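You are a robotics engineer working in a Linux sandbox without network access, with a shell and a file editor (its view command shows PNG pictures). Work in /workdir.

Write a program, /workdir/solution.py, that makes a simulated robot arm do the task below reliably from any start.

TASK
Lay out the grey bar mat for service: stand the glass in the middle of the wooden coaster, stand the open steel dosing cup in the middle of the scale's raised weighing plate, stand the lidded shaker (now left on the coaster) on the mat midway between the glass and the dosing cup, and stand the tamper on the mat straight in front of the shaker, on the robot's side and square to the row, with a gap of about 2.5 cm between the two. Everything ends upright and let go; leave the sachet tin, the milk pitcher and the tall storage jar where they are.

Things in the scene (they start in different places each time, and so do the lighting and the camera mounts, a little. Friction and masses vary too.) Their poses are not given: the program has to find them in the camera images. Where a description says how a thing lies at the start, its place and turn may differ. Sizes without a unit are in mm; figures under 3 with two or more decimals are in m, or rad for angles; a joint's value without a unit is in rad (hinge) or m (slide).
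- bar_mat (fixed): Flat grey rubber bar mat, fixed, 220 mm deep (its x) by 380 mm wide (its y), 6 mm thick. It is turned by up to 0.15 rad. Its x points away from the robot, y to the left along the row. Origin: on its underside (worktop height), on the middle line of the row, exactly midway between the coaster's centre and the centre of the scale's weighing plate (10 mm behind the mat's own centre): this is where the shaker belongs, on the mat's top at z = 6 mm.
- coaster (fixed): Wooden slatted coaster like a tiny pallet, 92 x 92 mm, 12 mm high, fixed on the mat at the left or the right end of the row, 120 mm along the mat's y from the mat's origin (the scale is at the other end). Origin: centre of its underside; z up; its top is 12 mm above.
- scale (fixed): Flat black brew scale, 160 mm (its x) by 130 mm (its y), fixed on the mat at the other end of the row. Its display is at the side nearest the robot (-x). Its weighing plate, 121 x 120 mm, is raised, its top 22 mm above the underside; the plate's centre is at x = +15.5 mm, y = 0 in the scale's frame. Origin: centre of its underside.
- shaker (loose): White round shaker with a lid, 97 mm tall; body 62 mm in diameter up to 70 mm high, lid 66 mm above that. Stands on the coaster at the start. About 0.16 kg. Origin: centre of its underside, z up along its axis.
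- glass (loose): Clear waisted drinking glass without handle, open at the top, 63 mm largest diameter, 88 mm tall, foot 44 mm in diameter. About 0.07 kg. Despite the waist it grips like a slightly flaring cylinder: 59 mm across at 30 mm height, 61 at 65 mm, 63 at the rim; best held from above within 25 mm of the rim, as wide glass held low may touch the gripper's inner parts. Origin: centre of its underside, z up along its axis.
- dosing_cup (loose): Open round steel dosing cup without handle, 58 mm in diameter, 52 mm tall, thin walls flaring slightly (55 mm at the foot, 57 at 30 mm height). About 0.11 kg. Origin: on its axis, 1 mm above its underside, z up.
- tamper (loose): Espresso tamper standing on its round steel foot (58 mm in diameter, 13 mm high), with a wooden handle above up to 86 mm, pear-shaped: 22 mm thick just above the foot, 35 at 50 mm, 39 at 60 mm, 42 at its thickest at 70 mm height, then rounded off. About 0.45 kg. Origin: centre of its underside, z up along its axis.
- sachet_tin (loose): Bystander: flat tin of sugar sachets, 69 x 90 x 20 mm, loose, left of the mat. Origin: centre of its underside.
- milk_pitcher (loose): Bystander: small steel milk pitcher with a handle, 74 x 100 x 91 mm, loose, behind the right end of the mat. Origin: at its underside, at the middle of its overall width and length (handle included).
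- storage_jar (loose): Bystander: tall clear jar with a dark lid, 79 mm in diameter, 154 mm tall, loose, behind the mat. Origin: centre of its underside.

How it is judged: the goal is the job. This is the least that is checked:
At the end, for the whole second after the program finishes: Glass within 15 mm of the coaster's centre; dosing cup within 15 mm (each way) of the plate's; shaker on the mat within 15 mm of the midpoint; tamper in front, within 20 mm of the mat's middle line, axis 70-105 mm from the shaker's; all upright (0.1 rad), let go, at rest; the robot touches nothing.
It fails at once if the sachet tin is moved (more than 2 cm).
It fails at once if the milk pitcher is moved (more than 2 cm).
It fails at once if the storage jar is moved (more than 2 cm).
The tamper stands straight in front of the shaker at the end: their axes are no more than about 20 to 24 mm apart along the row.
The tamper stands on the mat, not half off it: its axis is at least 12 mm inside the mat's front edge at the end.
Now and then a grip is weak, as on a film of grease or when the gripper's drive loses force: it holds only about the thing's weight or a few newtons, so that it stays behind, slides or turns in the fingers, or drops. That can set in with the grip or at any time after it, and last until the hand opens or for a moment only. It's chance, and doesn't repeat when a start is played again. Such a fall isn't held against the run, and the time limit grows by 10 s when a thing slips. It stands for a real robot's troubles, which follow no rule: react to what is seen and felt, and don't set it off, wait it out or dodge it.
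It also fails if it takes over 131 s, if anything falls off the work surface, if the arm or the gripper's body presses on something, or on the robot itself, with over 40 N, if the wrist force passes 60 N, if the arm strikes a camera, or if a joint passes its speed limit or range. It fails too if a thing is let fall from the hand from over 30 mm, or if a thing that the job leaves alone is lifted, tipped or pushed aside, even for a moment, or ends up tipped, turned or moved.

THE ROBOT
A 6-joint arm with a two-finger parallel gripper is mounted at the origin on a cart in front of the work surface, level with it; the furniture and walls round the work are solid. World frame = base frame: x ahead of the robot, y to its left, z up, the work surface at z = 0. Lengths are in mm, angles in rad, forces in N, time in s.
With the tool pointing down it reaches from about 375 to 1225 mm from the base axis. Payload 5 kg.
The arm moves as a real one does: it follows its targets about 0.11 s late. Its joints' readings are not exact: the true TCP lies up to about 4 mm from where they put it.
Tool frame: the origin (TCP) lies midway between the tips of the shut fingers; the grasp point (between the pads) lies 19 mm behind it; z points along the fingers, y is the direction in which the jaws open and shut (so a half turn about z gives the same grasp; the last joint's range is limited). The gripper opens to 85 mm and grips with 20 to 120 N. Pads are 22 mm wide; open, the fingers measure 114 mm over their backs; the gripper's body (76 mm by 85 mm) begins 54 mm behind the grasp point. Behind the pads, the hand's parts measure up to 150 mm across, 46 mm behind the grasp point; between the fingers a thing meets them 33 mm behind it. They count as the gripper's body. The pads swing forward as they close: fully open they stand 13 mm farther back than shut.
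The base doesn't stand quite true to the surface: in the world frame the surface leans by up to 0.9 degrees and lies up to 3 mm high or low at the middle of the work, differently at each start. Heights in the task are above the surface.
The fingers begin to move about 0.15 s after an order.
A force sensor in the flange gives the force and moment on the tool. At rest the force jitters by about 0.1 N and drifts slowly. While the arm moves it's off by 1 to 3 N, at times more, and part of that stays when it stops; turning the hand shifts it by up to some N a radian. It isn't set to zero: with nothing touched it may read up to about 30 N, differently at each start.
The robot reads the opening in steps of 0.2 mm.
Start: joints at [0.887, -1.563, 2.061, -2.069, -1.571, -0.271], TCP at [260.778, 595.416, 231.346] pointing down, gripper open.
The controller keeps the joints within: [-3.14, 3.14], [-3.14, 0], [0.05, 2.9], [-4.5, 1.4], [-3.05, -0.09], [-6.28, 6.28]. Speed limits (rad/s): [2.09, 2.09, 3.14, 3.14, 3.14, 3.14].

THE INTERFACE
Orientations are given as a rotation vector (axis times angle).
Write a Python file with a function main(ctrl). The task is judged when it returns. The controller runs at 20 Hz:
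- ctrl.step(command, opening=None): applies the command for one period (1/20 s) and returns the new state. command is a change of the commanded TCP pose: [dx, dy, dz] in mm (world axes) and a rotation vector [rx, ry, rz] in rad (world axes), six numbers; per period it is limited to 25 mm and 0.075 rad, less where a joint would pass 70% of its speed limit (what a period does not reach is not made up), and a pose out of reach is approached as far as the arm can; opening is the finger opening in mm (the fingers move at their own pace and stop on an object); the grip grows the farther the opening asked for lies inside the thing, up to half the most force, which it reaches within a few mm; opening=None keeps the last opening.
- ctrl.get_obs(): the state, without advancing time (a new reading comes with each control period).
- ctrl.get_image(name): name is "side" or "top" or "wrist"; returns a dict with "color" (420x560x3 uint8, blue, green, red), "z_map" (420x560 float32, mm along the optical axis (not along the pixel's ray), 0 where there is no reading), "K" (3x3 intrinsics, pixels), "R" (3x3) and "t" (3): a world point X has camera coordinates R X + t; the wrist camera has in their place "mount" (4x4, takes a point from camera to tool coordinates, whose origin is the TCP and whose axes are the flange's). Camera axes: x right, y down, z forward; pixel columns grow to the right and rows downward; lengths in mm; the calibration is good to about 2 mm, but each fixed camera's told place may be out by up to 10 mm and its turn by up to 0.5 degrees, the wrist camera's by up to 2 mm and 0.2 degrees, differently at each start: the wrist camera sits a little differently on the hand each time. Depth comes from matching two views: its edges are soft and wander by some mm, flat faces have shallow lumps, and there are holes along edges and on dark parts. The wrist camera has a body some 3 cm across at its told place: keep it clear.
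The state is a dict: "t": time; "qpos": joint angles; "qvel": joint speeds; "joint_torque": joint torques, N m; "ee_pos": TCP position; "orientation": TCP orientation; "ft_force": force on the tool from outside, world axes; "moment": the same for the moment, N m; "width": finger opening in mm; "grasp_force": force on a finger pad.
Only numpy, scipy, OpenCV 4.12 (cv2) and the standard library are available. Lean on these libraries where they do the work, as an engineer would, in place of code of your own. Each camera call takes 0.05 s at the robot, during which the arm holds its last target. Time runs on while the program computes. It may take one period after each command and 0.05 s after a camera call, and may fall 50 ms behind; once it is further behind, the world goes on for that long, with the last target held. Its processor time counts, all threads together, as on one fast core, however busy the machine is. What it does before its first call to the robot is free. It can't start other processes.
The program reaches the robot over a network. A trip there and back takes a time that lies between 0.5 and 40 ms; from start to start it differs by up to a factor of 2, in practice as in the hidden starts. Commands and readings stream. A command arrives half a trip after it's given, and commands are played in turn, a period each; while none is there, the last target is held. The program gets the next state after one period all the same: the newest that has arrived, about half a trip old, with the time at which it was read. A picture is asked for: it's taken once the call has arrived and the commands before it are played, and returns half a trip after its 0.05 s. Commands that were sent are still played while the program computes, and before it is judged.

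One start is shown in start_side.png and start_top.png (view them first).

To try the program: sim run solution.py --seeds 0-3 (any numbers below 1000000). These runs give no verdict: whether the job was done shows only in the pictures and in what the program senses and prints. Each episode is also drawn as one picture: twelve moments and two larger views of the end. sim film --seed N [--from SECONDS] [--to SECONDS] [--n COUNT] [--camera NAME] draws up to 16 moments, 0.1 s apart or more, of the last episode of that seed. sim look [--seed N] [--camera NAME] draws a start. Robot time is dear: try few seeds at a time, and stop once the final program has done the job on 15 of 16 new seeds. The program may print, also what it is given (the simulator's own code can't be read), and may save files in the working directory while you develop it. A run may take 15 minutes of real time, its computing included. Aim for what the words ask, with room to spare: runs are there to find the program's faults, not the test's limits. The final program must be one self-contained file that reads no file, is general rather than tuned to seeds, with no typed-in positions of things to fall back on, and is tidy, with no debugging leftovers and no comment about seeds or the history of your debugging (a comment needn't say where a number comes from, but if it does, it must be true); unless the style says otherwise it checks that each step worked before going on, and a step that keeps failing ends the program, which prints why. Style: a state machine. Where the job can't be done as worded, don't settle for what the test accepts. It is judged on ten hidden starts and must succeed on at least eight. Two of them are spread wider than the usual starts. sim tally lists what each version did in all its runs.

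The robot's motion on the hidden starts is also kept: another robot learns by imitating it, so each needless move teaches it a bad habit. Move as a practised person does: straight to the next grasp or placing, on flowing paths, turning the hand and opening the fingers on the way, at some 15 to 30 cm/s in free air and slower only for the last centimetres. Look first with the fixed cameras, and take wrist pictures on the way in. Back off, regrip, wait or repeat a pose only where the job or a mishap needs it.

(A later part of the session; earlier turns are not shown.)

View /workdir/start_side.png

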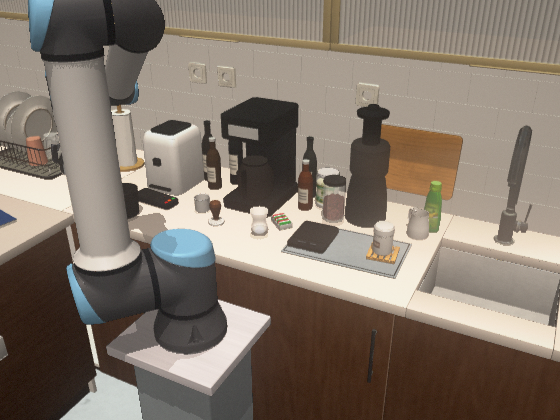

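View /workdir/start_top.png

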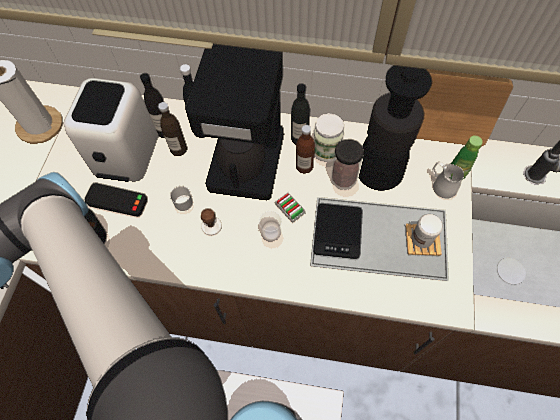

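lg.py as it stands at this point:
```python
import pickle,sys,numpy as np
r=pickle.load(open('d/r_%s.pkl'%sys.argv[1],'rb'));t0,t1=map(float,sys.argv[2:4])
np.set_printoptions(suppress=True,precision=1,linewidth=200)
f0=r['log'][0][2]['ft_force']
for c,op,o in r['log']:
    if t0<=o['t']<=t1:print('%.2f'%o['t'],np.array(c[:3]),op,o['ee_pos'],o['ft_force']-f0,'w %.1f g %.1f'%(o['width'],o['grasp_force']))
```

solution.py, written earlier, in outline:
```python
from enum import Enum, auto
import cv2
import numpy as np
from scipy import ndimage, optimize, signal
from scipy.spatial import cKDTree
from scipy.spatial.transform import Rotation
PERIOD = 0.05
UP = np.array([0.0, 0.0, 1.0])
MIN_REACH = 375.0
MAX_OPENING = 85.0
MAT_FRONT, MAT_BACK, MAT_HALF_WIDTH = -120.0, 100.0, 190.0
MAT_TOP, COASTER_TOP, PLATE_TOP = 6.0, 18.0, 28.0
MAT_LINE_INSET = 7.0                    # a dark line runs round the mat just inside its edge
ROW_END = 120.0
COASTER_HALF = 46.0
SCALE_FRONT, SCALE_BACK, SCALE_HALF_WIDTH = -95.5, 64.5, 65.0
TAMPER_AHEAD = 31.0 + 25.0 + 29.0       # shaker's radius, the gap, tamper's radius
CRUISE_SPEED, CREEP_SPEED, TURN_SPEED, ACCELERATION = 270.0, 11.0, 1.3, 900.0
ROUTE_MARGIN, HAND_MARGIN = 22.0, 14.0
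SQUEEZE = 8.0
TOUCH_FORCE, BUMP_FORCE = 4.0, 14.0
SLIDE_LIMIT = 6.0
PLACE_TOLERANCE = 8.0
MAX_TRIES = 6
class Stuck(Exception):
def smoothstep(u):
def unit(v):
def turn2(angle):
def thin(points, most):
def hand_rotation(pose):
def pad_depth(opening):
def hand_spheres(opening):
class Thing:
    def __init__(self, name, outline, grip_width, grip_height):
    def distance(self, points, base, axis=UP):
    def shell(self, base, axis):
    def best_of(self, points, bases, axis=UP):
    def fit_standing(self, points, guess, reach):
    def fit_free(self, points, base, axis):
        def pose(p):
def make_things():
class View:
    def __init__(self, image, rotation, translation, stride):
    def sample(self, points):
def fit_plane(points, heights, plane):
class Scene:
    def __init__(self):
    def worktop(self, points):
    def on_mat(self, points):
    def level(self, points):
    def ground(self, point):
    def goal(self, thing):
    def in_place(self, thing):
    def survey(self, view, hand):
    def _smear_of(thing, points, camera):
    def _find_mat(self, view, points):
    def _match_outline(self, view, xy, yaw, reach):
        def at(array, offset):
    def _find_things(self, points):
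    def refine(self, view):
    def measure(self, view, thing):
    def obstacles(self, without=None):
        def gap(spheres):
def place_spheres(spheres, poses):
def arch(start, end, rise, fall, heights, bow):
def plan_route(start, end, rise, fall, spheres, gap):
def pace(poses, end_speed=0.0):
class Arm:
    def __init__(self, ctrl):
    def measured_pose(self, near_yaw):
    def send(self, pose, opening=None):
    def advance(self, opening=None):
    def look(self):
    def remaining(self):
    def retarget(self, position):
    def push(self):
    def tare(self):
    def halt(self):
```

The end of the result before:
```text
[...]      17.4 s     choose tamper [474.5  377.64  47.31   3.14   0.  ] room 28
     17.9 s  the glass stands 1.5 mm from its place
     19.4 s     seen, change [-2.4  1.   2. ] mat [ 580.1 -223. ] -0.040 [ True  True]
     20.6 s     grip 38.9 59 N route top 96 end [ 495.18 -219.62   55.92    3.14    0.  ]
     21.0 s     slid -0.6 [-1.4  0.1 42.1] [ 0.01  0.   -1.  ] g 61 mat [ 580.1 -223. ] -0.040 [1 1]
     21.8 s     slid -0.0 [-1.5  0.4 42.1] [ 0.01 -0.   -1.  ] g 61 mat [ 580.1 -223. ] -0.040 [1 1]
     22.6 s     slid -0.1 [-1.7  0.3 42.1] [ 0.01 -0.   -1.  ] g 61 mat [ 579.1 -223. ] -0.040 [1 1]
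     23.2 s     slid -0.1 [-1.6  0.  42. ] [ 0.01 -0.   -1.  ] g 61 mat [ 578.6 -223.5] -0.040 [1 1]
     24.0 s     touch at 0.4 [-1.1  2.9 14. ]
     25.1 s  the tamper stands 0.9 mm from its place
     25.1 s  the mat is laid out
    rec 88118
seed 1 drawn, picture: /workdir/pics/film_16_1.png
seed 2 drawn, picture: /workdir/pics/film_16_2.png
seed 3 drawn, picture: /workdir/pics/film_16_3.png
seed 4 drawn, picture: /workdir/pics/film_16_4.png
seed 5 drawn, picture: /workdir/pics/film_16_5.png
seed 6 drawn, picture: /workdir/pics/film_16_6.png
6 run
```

```bash
cd /workdir; python3 lg.py 63080 21.9 23.2;echo; python3 lg.py 38416 2.7 4.0; sim film --seed 3 --from 22.1 --to 24.5 --n 12 --camera wrist;  sim film --seed 4 --from 2.9 --to 5 --n 12 --camera wrist
```

```text
21.94 [0. 0. 0.] None [412.4 160.   40.7] [-2.1 -0.8  0. ] w 65.9 g 0.0
21.99 [0. 0. 0.] None [412.4 160.1  40.5] [-1.9 -0.8 -0.6] w 61.3 g 0.0
22.04 [0. 0. 0.] None [412.5 160.1  40.4] [-1.6 -0.9 -0.2] w 54.2 g 0.0
22.09 [0. 0. 0.] None [412.5 160.1  40.4] [-2.  -1.  -0.3] w 46.6 g 0.0
22.14 [0. 0. 0.] None [412.6 160.1  40.5] [-9.5 -5.3 25.2] w 39.5 g 43.1
22.19 [0. 0. 0.] None [413.  160.   40.8] [-5.9 -1.5 12.7] w 38.6 g 58.6
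22.24 [0. 0. 0.] None [413.  160.   40.8] [-5.4 -1.7 12. ] w 38.6 g 58.6
22.29 [0.  0.  1.8] None [413.  160.   40.8] [-4.6 -1.6  9.9] w 38.6 g 58.9
22.34 [0.  0.  2.8] None [412.6 160.1  41.1] [-2.2 -0.3 -5.1] w 38.6 g 60.4
22.39 [0.  0.  5.5] None [412.2 160.1  42.3] [-2.4 -0.4 -6.2] w 38.6 g 59.1
22.44 [ 0.  -0.   7.8] None [412.  160.1  45.2] [-1.9 -1.2 -4.9] w 39.1 g 37.6
22.49 [ 0.2 -2.   7.5] None [412.  160.   50.2] [-2.6 -0.9 -3.3] w 39.3 g 30.4
22.54 [ 0.9 -9.4  8.6] None [412.2 159.2  56.7] [-2.2  1.2 -2.4] w 39.3 g 27.2
22.65 [  1.4 -15.6   7.1] None [413.8 151.4  70.9] [-1.3  4.5  4.8] w 36.4 g 9.7
22.70 [  1.2 -12.9   3.5] None [414.3 145.   75.4] [-2.3  4.5  2.6] w 34.4 g 5.5
22.75 [-1.6 22.3 -8.7] None [415.1 135.2  79.7] [-0.3 -6.8  2. ] w 34.0 g 0.0
22.80 [0.  0.  2.1] 85.0 [416.  133.4  80.7] [-1.2 -3.9  0.8] w 34.0 g 0.0
22.85 [0.  0.  2.1] 85.0 [415.4 137.5  79.3] [-1.3 -0.3 -1.6] w 34.0 g 0.0
22.90 [0.  0.  5.3] 85.0 [414.7 140.3  79.4] [-2.2 -0.1 -1.5] w 34.0 g 0.0
22.95 [0.  0.  7.2] 85.0 [414.3 141.6  81.4] [-1.5 -1.  -0.7] w 38.6 g 0.0
23.00 [0.  0.  9.4] 85.0 [414.2 142.1  85.8] [-1.3 -1.2 -2.6] w 46.0 g 0.0
23.05 [ 0.   0.  11.4] 85.0 [414.2 142.3  92.5] [-2.  -0.4 -1.9] w 53.5 g 0.0
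23.10 [ 0.   0.  11.3] 85.0 [414.3 142.4 101.3] [-3.  -0.1 -2.1] w 60.8 g 0.0
23.15 [0.  0.  9.2] 85.0 [414.5 142.4 111.5] [-0.8 -1.1 -0.7] w 67.9 g 0.0
23.20 [0.  0.  7.1] 85.0 [414.7 142.4 122. ] [-1.2 -0.8  0.7] w 74.8 g 0.0

2.77 [0. 0. 0.] None [552.7 356.2  17.6] [4.6 0.9 0.8] w 74.1 g 0.0
2.83 [0. 0. 0.] None [552.8 356.2  17.5] [4.7 0.8 1. ] w 67.3 g 0.0
2.88 [0. 0. 0.] None [552.8 356.2  17.5] [4.8 0.5 0.9] w 59.9 g 0.0
2.92 [0. 0. 0.] None [553.2 356.4  18. ] [5.7 1.3 5.9] w 56.4 g 63.9
2.98 [0. 0. 0.] None [553.2 356.4  17.9] [5.2 0.8 5.6] w 56.4 g 63.8
3.02 [0.  0.  1.8] None [553.2 356.4  18. ] [5.8 1.1 3.9] w 56.4 g 63.8
3.08 [0.  0.  2.8] None [552.9 356.2  18.2] [ 5.1  0.6 -1.4] w 56.4 g 63.6
3.12 [0.  0.  5.5] None [552.6 356.2  19.5] [ 5.   1.1 -1.2] w 56.6 g 49.0
3.17 [ 0.  -0.   7.7] None [552.5 356.1  22.4] [ 5.4  0.6 -1.6] w 57.3 g 9.3
3.23 [ 0.4 -2.   8.4] None [552.5 356.   27.3] [ 6.1  0.8 -1.8] w 57.5 g 5.8
3.27 [ 1.9 -9.5 11.6] None [552.7 355.4  34.1] [ 5.8  3.  -1. ] w 57.5 g 4.7
3.38 [  3.  -15.1  11.3] None [554.9 347.7  50.9] [6.6 4.  0.5] w 57.5 g 2.6
3.43 [  2.3 -11.6   6.5] None [555.8 341.4  56.9] [ 6.1  2.2 -1. ] w 52.2 g 0.0
3.48 [ -3.8  19.5 -13.5] None [557.7 332.1  63.8] [ 6.1 -4.6  2.9] w 50.2 g 0.0
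3.53 [0.  0.  2.1] 85.0 [559.  330.3  65.9] [ 6.9 -1.4  3.7] w 50.0 g 0.0
3.58 [0.  0.  2.1] 85.0 [558.  333.6  63.7] [ 5.4  1.6 -0.3] w 50.0 g 0.0
3.63 [0.  0.  5.3] 85.0 [556.9 335.8  62.9] [ 5.6  1.6 -1.4] w 50.0 g 0.0
3.68 [0.  0.  7.2] 85.0 [556.4 336.8  64.7] [ 4.9  0.6 -1.4] w 54.6 g 0.0
3.73 [0.  0.  9.4] 85.0 [556.2 337.2  68.9] [ 5.9  0.6 -0.6] w 61.9 g 0.0
3.78 [ 0.   0.  11.4] 85.0 [556.2 337.4  75.6] [ 5.4  1.  -1.2] w 69.0 g 0.0
3.83 [ 0.   0.  11.3] 85.0 [556.3 337.5  84.3] [ 5.3  0.3 -0.9] w 75.7 g 0.0
3.88 [0.  0.  9.2] 85.0 [556.4 337.6  94.6] [ 4.2  0.4 -1.4] w 82.4 g 0.0
3.93 [0.  0.  7.1] 85.0 [556.7 337.6 105.1] [5.1 0.3 0.9] w 84.8 g 0.0
3.98 [0.  0.  5.4] 85.0 [556.8 337.7 114.5] [ 5.2 -0.2  1. ] w 85.0 g 0.0
picture: /workdir/pics/part_0_3.png
picture: /workdir/pics/part_1_4.png
```

View /workdir/pics/part_0_3.png

View /workdir/pics/part_1_4.png

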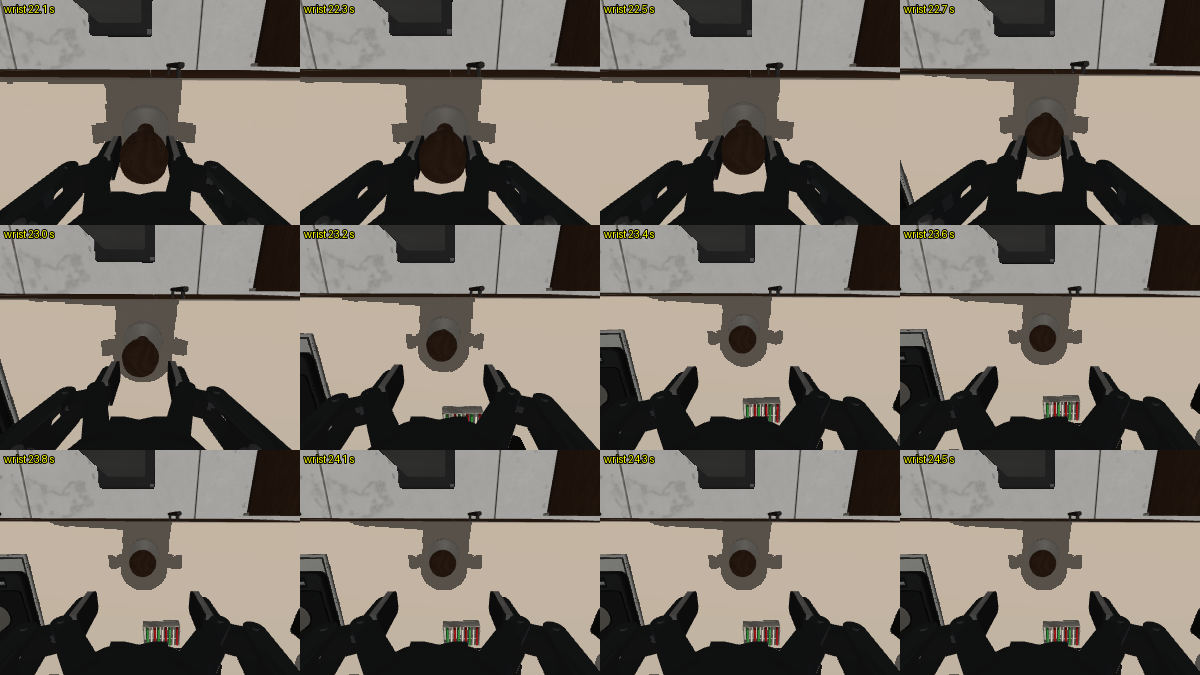

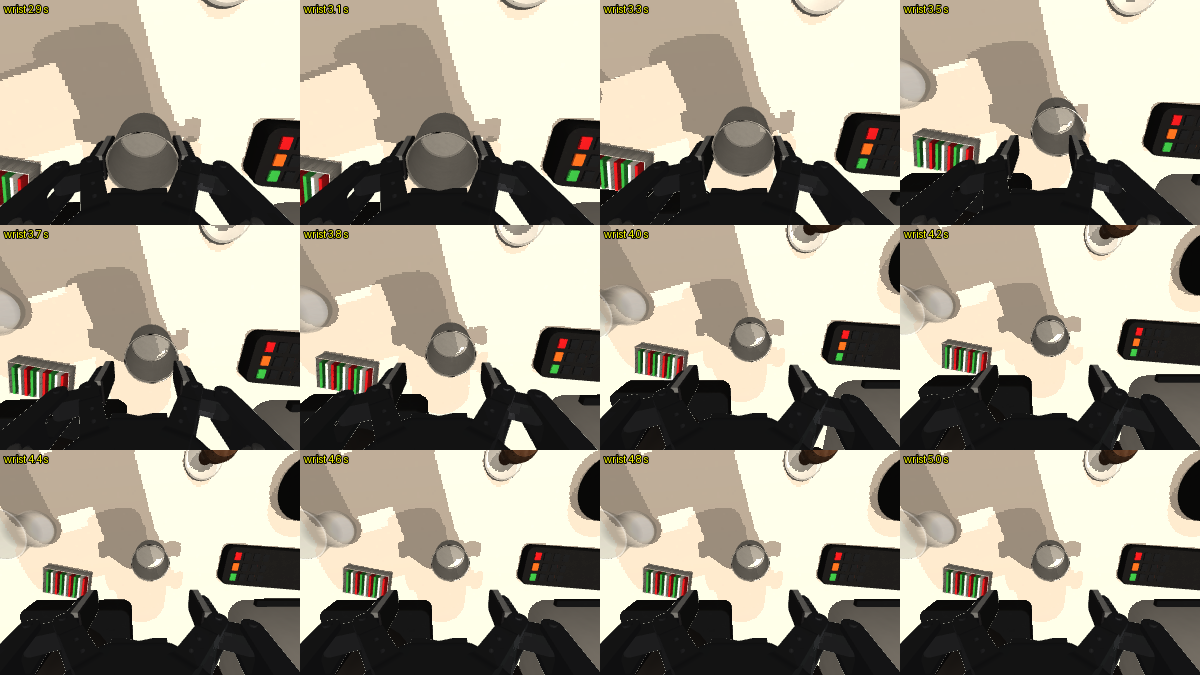

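```bash
cd /workdir; cat > t2.py <<'E'
import pickle,glob,time,numpy as np,cv2,sys
import solution as S, t1
from scipy.spatial.transform import Rotation as Ro
def view(a,im):
    T=np.eye(4);T[:3,:3]=Ro.from_rotvec(a['orientation']).as_matrix();T[:3,3]=a['ee_pos']
    C=np.linalg.inv(T@im['mount']);v=S.View(im,C[:3,:3],C[:3,3],2);v.tool=T;return v
if __name__=='__main__':
  r=pickle.load(open('d/r_35126.pkl','rb'));sc=S.Scene();n,a,im,b=r['pics'][0]
  sc.survey(S.View(im,im['R'],im['t'],1),a['ee_pos']);sc.mat_xy=np.array([507.,-242]);sc.mat_yaw=-.108
  T=[]
  for n,a,im,b in r['pics'][1:]:
    v=view(a,im);P=S.thin(v.points,4000);sc.plane=S.fit_plane(P,P[:,2]-sc.level(P),sc.plane)
    cam=sc.on_mat(-v.R.T@v.t);out=[]
    off=np.arange(-20,12,.5)
    for name,sp,nn in [('F',[(-120,y) for y in range(-170,171,5)],(-1,0)),('L',[(x,190) for x in range(-105,90,3)],(0,1)),('R',[(x,-190) for x in range(-105,90,3)],(0,-1))]:
        st=sc.mat_xy+(np.array(sp)[:,None]+off[:,None]*np.array(nn))@S.turn2(sc.mat_yaw).T
        L,seen=v.sample(np.dstack([st,sc.worktop(st)+6]));k=seen.mean(1)>.95
        if k.sum()>5:
            m=L[k].mean(0);i=m.argmin();g=np.gradient(m);j=i+8+g[i+8:].argmax() if i<50 else 0;out.append((name,int(k.sum()),float(off[i]),float(off[j])))
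    print('%.1f'%a['t'],cam.round(),round(a['ee_pos'][2]),(sc.worktop(sc.mat_xy)).round(1),out)
    for t in sc.things:t.base=None
    T.append(t1.draw(sc,v,1.5))
  cv2.imwrite('a.png',np.vstack([np.hstack([T[5],T[7]]),np.hstack([T[9],T[-1]])]))
E
python3 t2.py
```

View /workdir/a.png

```text
2.2 [-203.  445.] 118 6.8 [('L', 12, -4.0, 7.5)]
3.8 [-150.  308.] 34 2.5 [('L', 31, -7.0, 3.5)]
4.6 [-168.  144.] 72 3.9 [('F', 43, -7.5, 0.5), ('L', 6, -3.5, 2.5)]
5.4 [-111.  -59.] 86 3.1 [('F', 60, -5.0, 2.0), ('R', 7, -9.5, -4.0)]
7.0 [ -79. -119.] 82 0.0 [('F', 45, -7.0, -0.5), ('R', 6, -5.0, 1.0)]
7.6 [-77.   8.] 132 3.0 [('F', 69, -7.5, -1.0), ('L', 32, -13.5, -7.5), ('R', 9, -1.5, 4.5)]
9.2 [-74. 125.] 91 1.9 [('F', 31, -8.0, -1.0), ('L', 44, -8.0, -1.5)]
9.6 [-75.  58.] 113 4.3 [('F', 55, -7.5, -1.0), ('L', 64, -4.0, 1.5)]
11.4 [-77.   1.] 108 0.9 [('F', 68, -7.5, -1.0), ('L', 65, -9.0, -3.5), ('R', 9, -5.5, 0.5)]
12.7 [-186.  302.] 127 5.4 [('F', 18, -9.5, -1.5), ('L', 21, -12.0, -3.0)]
14.3 [-223.  408.] 63 3.2 []
15.1 [-148.  261.] 99 4.8 [('F', 21, -6.0, 1.5), ('L', 25, -3.5, 4.5)]
15.5 [-105.  179.] 104 4.4 [('F', 39, -6.0, 1.0), ('L', 23, -4.0, 3.0)]
17.1 [-74. 117.] 109 1.3 [('F', 42, -8.0, -1.0), ('L', 50, -8.5, -2.5)]
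18.4 [-87. 406.] 125 5.5 [('L', 39, -11.5, -0.5)]
20.0 [-91. 516.] 60 3.0 []
20.7 [-132.  357.] 90 5.1 [('L', 59, -2.5, 7.5)]
21.5 [-159.  160.] 93 4.6 [('F', 40, -8.0, 0.0), ('L', 6, -3.5, 3.0)]
21.9 [-162.   67.] 94 4.1 [('F', 56, -7.0, 0.5), ('L', 30, -4.0, 2.0)]
23.8 [-163.   -2.] 144 3.0 [('F', 69, -7.0, 0.5), ('L', 42, -8.5, -3.0), ('R', 7, -5.5, 0.0)]
```

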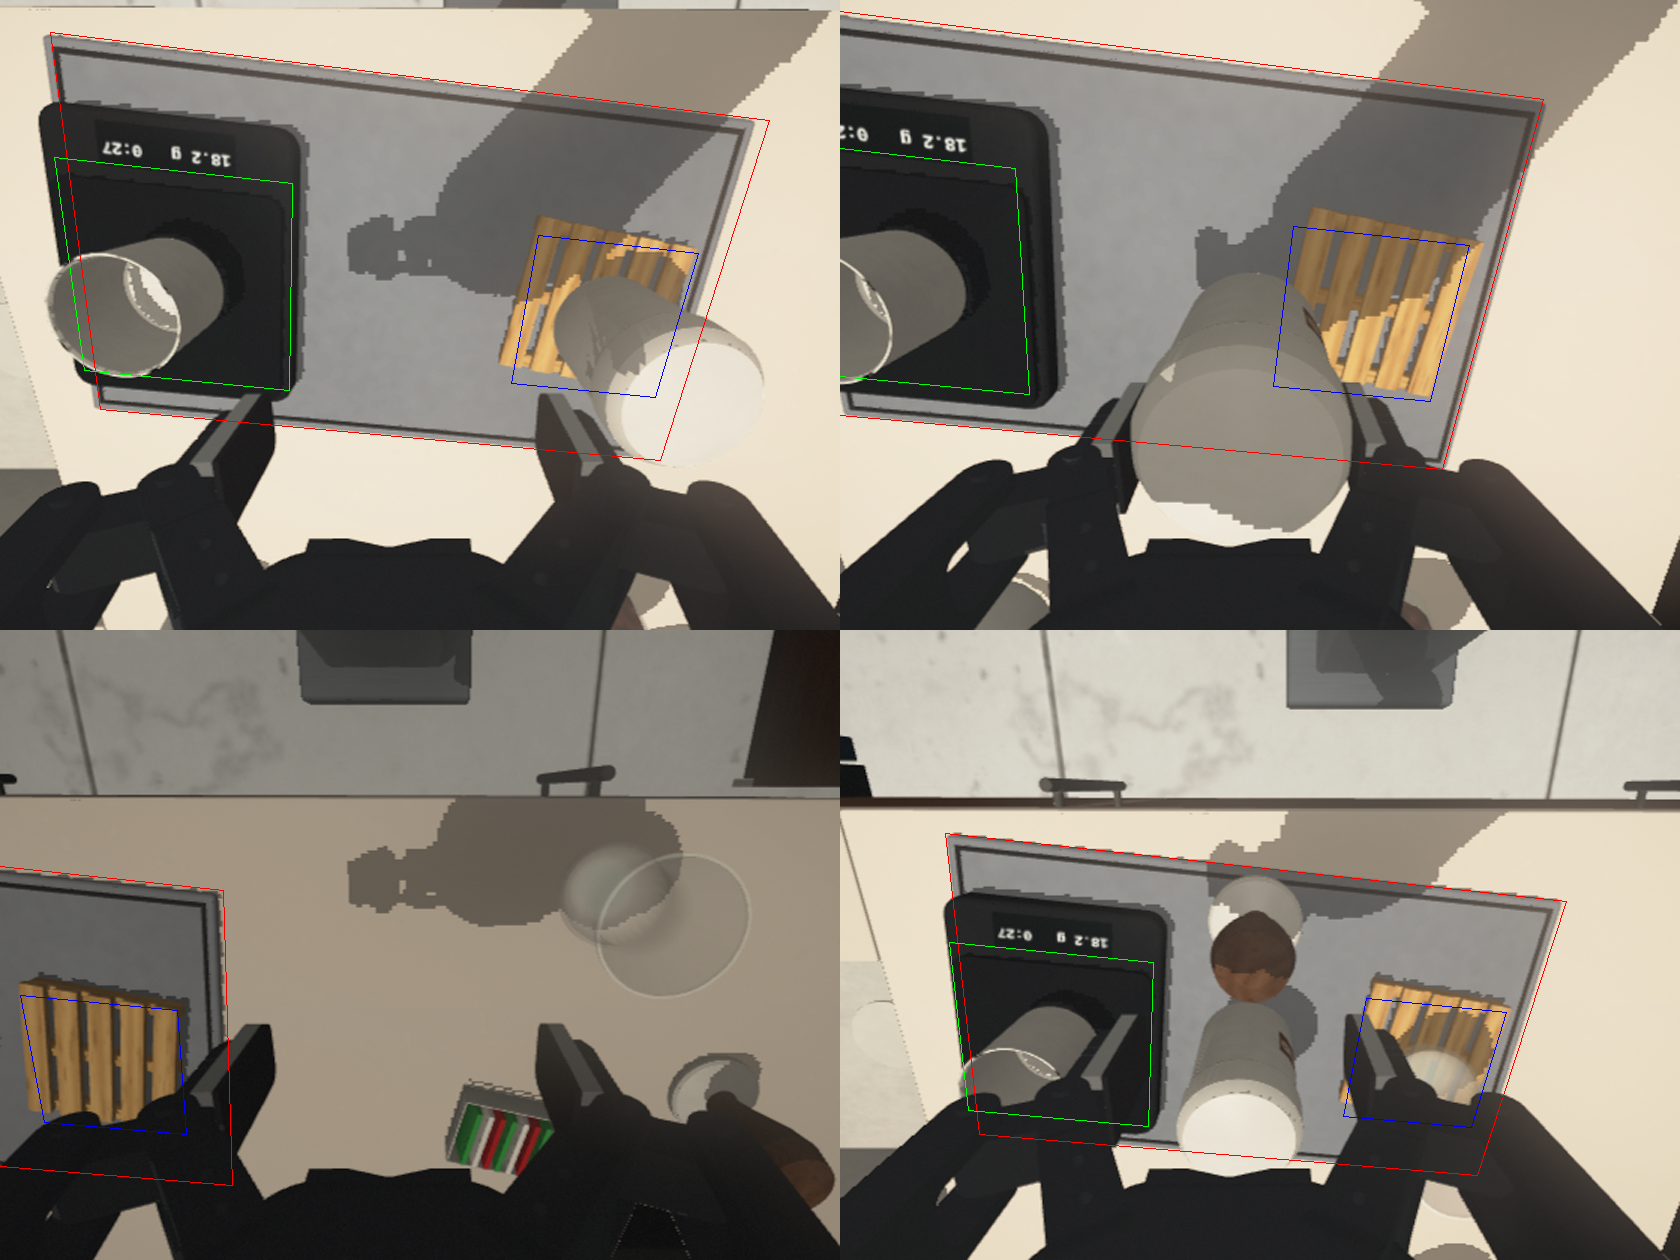

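```bash
cd /workdir; cat > t3.py <<'E'
from t2 import *
T=[]
for f in sorted(glob.glob('d/r_*.pkl')):
  r=pickle.load(open(f,'rb'));sc=S.Scene();n,a,im,b=r['pics'][0]
  if len(r['pics'])<12: continue
  sc.survey(S.View(im,im['R'],im['t'],1),a['ee_pos'])
  rows=[];V=[]
  for n,a,im,b in r['pics'][1:]:
    v=view(a,im);sc.mat_measured[:]=False;sc.refine(v);m=sc.mat_measured.copy()
    if m.all():
        sc.refine(v)
        d=(b['ee_pos']-a['ee_pos'])[1];rows.append((b['t']-a['t'],d,sc.mat_xy[1]));V.append((v,sc.mat_xy.copy(),sc.mat_yaw,sc.plane.copy()))
  R=np.array(rows);print(f,np.round(R[:,0],3),'share',-np.polyfit(R[:,1],R[:,2],1)[0].round(2),'res',np.std(R[:,2]-np.polyval(np.polyfit(R[:,1],R[:,2],1),R[:,1])).round(1))
  col=[]
  for side,z,half in((sc.scale_side,28,60),(-sc.scale_side,18,46)):
    best=None
    for v,xy,yaw,pl in V:
      g=np.stack(np.meshgrid(np.arange(90,-110,-.5),np.arange(90,-90,-.5),indexing='ij'),-1)+(0,120*side)
      w=xy+g@S.turn2(yaw).T;P=np.dstack([w,w@pl[:2]+pl[2]+z]);c=(P@v.R.T+v.t);p=c@v.K.T;u,vv=np.float32(p[...,0]/p[...,2]),np.float32(p[...,1]/p[...,2])
      ok=(abs(cv2.remap(v.depth,u,vv,0)-c[...,2])<12)[180-2*half:180+2*half,180-2*half:180+2*half].mean()
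      if best is None or ok>best[0]:best=(ok,cv2.remap(v.color,u,vv,1))
    I=best[1]
    if z==28:I=np.uint8(np.clip(I*4.,0,255))
    cv2.rectangle(I,(180-2*half,180-2*half),(180+2*half,180+2*half),(0,0,255));cv2.drawMarker(I,(180,180),(0,0,255));col.append(I)
  T.append(np.vstack(col))
cv2.imwrite('a.png',np.hstack(T))
E
python3 t3.py
```

View /workdir/a.png

```text
d/r_35126.pkl [0.067 0.067 0.058 0.067 0.067 0.067 0.067 0.067 0.067 0.067] share 0.23 res 1.1
d/r_42055.pkl [0.067 0.067 0.067 0.058 0.067 0.067 0.067] share 0.18 res 0.1
d/r_43163.pkl [0.067 0.067 0.067 0.067 0.067 0.067 0.067 0.067 0.067 0.067] share 0.23 res 0.9
d/r_47480.pkl [0.058 0.058 0.058 0.058 0.058 0.058 0.058 0.067] share 0.12 res 0.4
d/r_63080.pkl [0.058 0.058 0.058 0.058 0.058 0.058 0.058 0.058 0.058 0.058] share 0.18 res 1.5
d/r_88118.pkl [0.058 0.067 0.058 0.058 0.067 0.058 0.067 0.067 0.067 0.067 0.067 0.067] share 0.12 res 0.7
```

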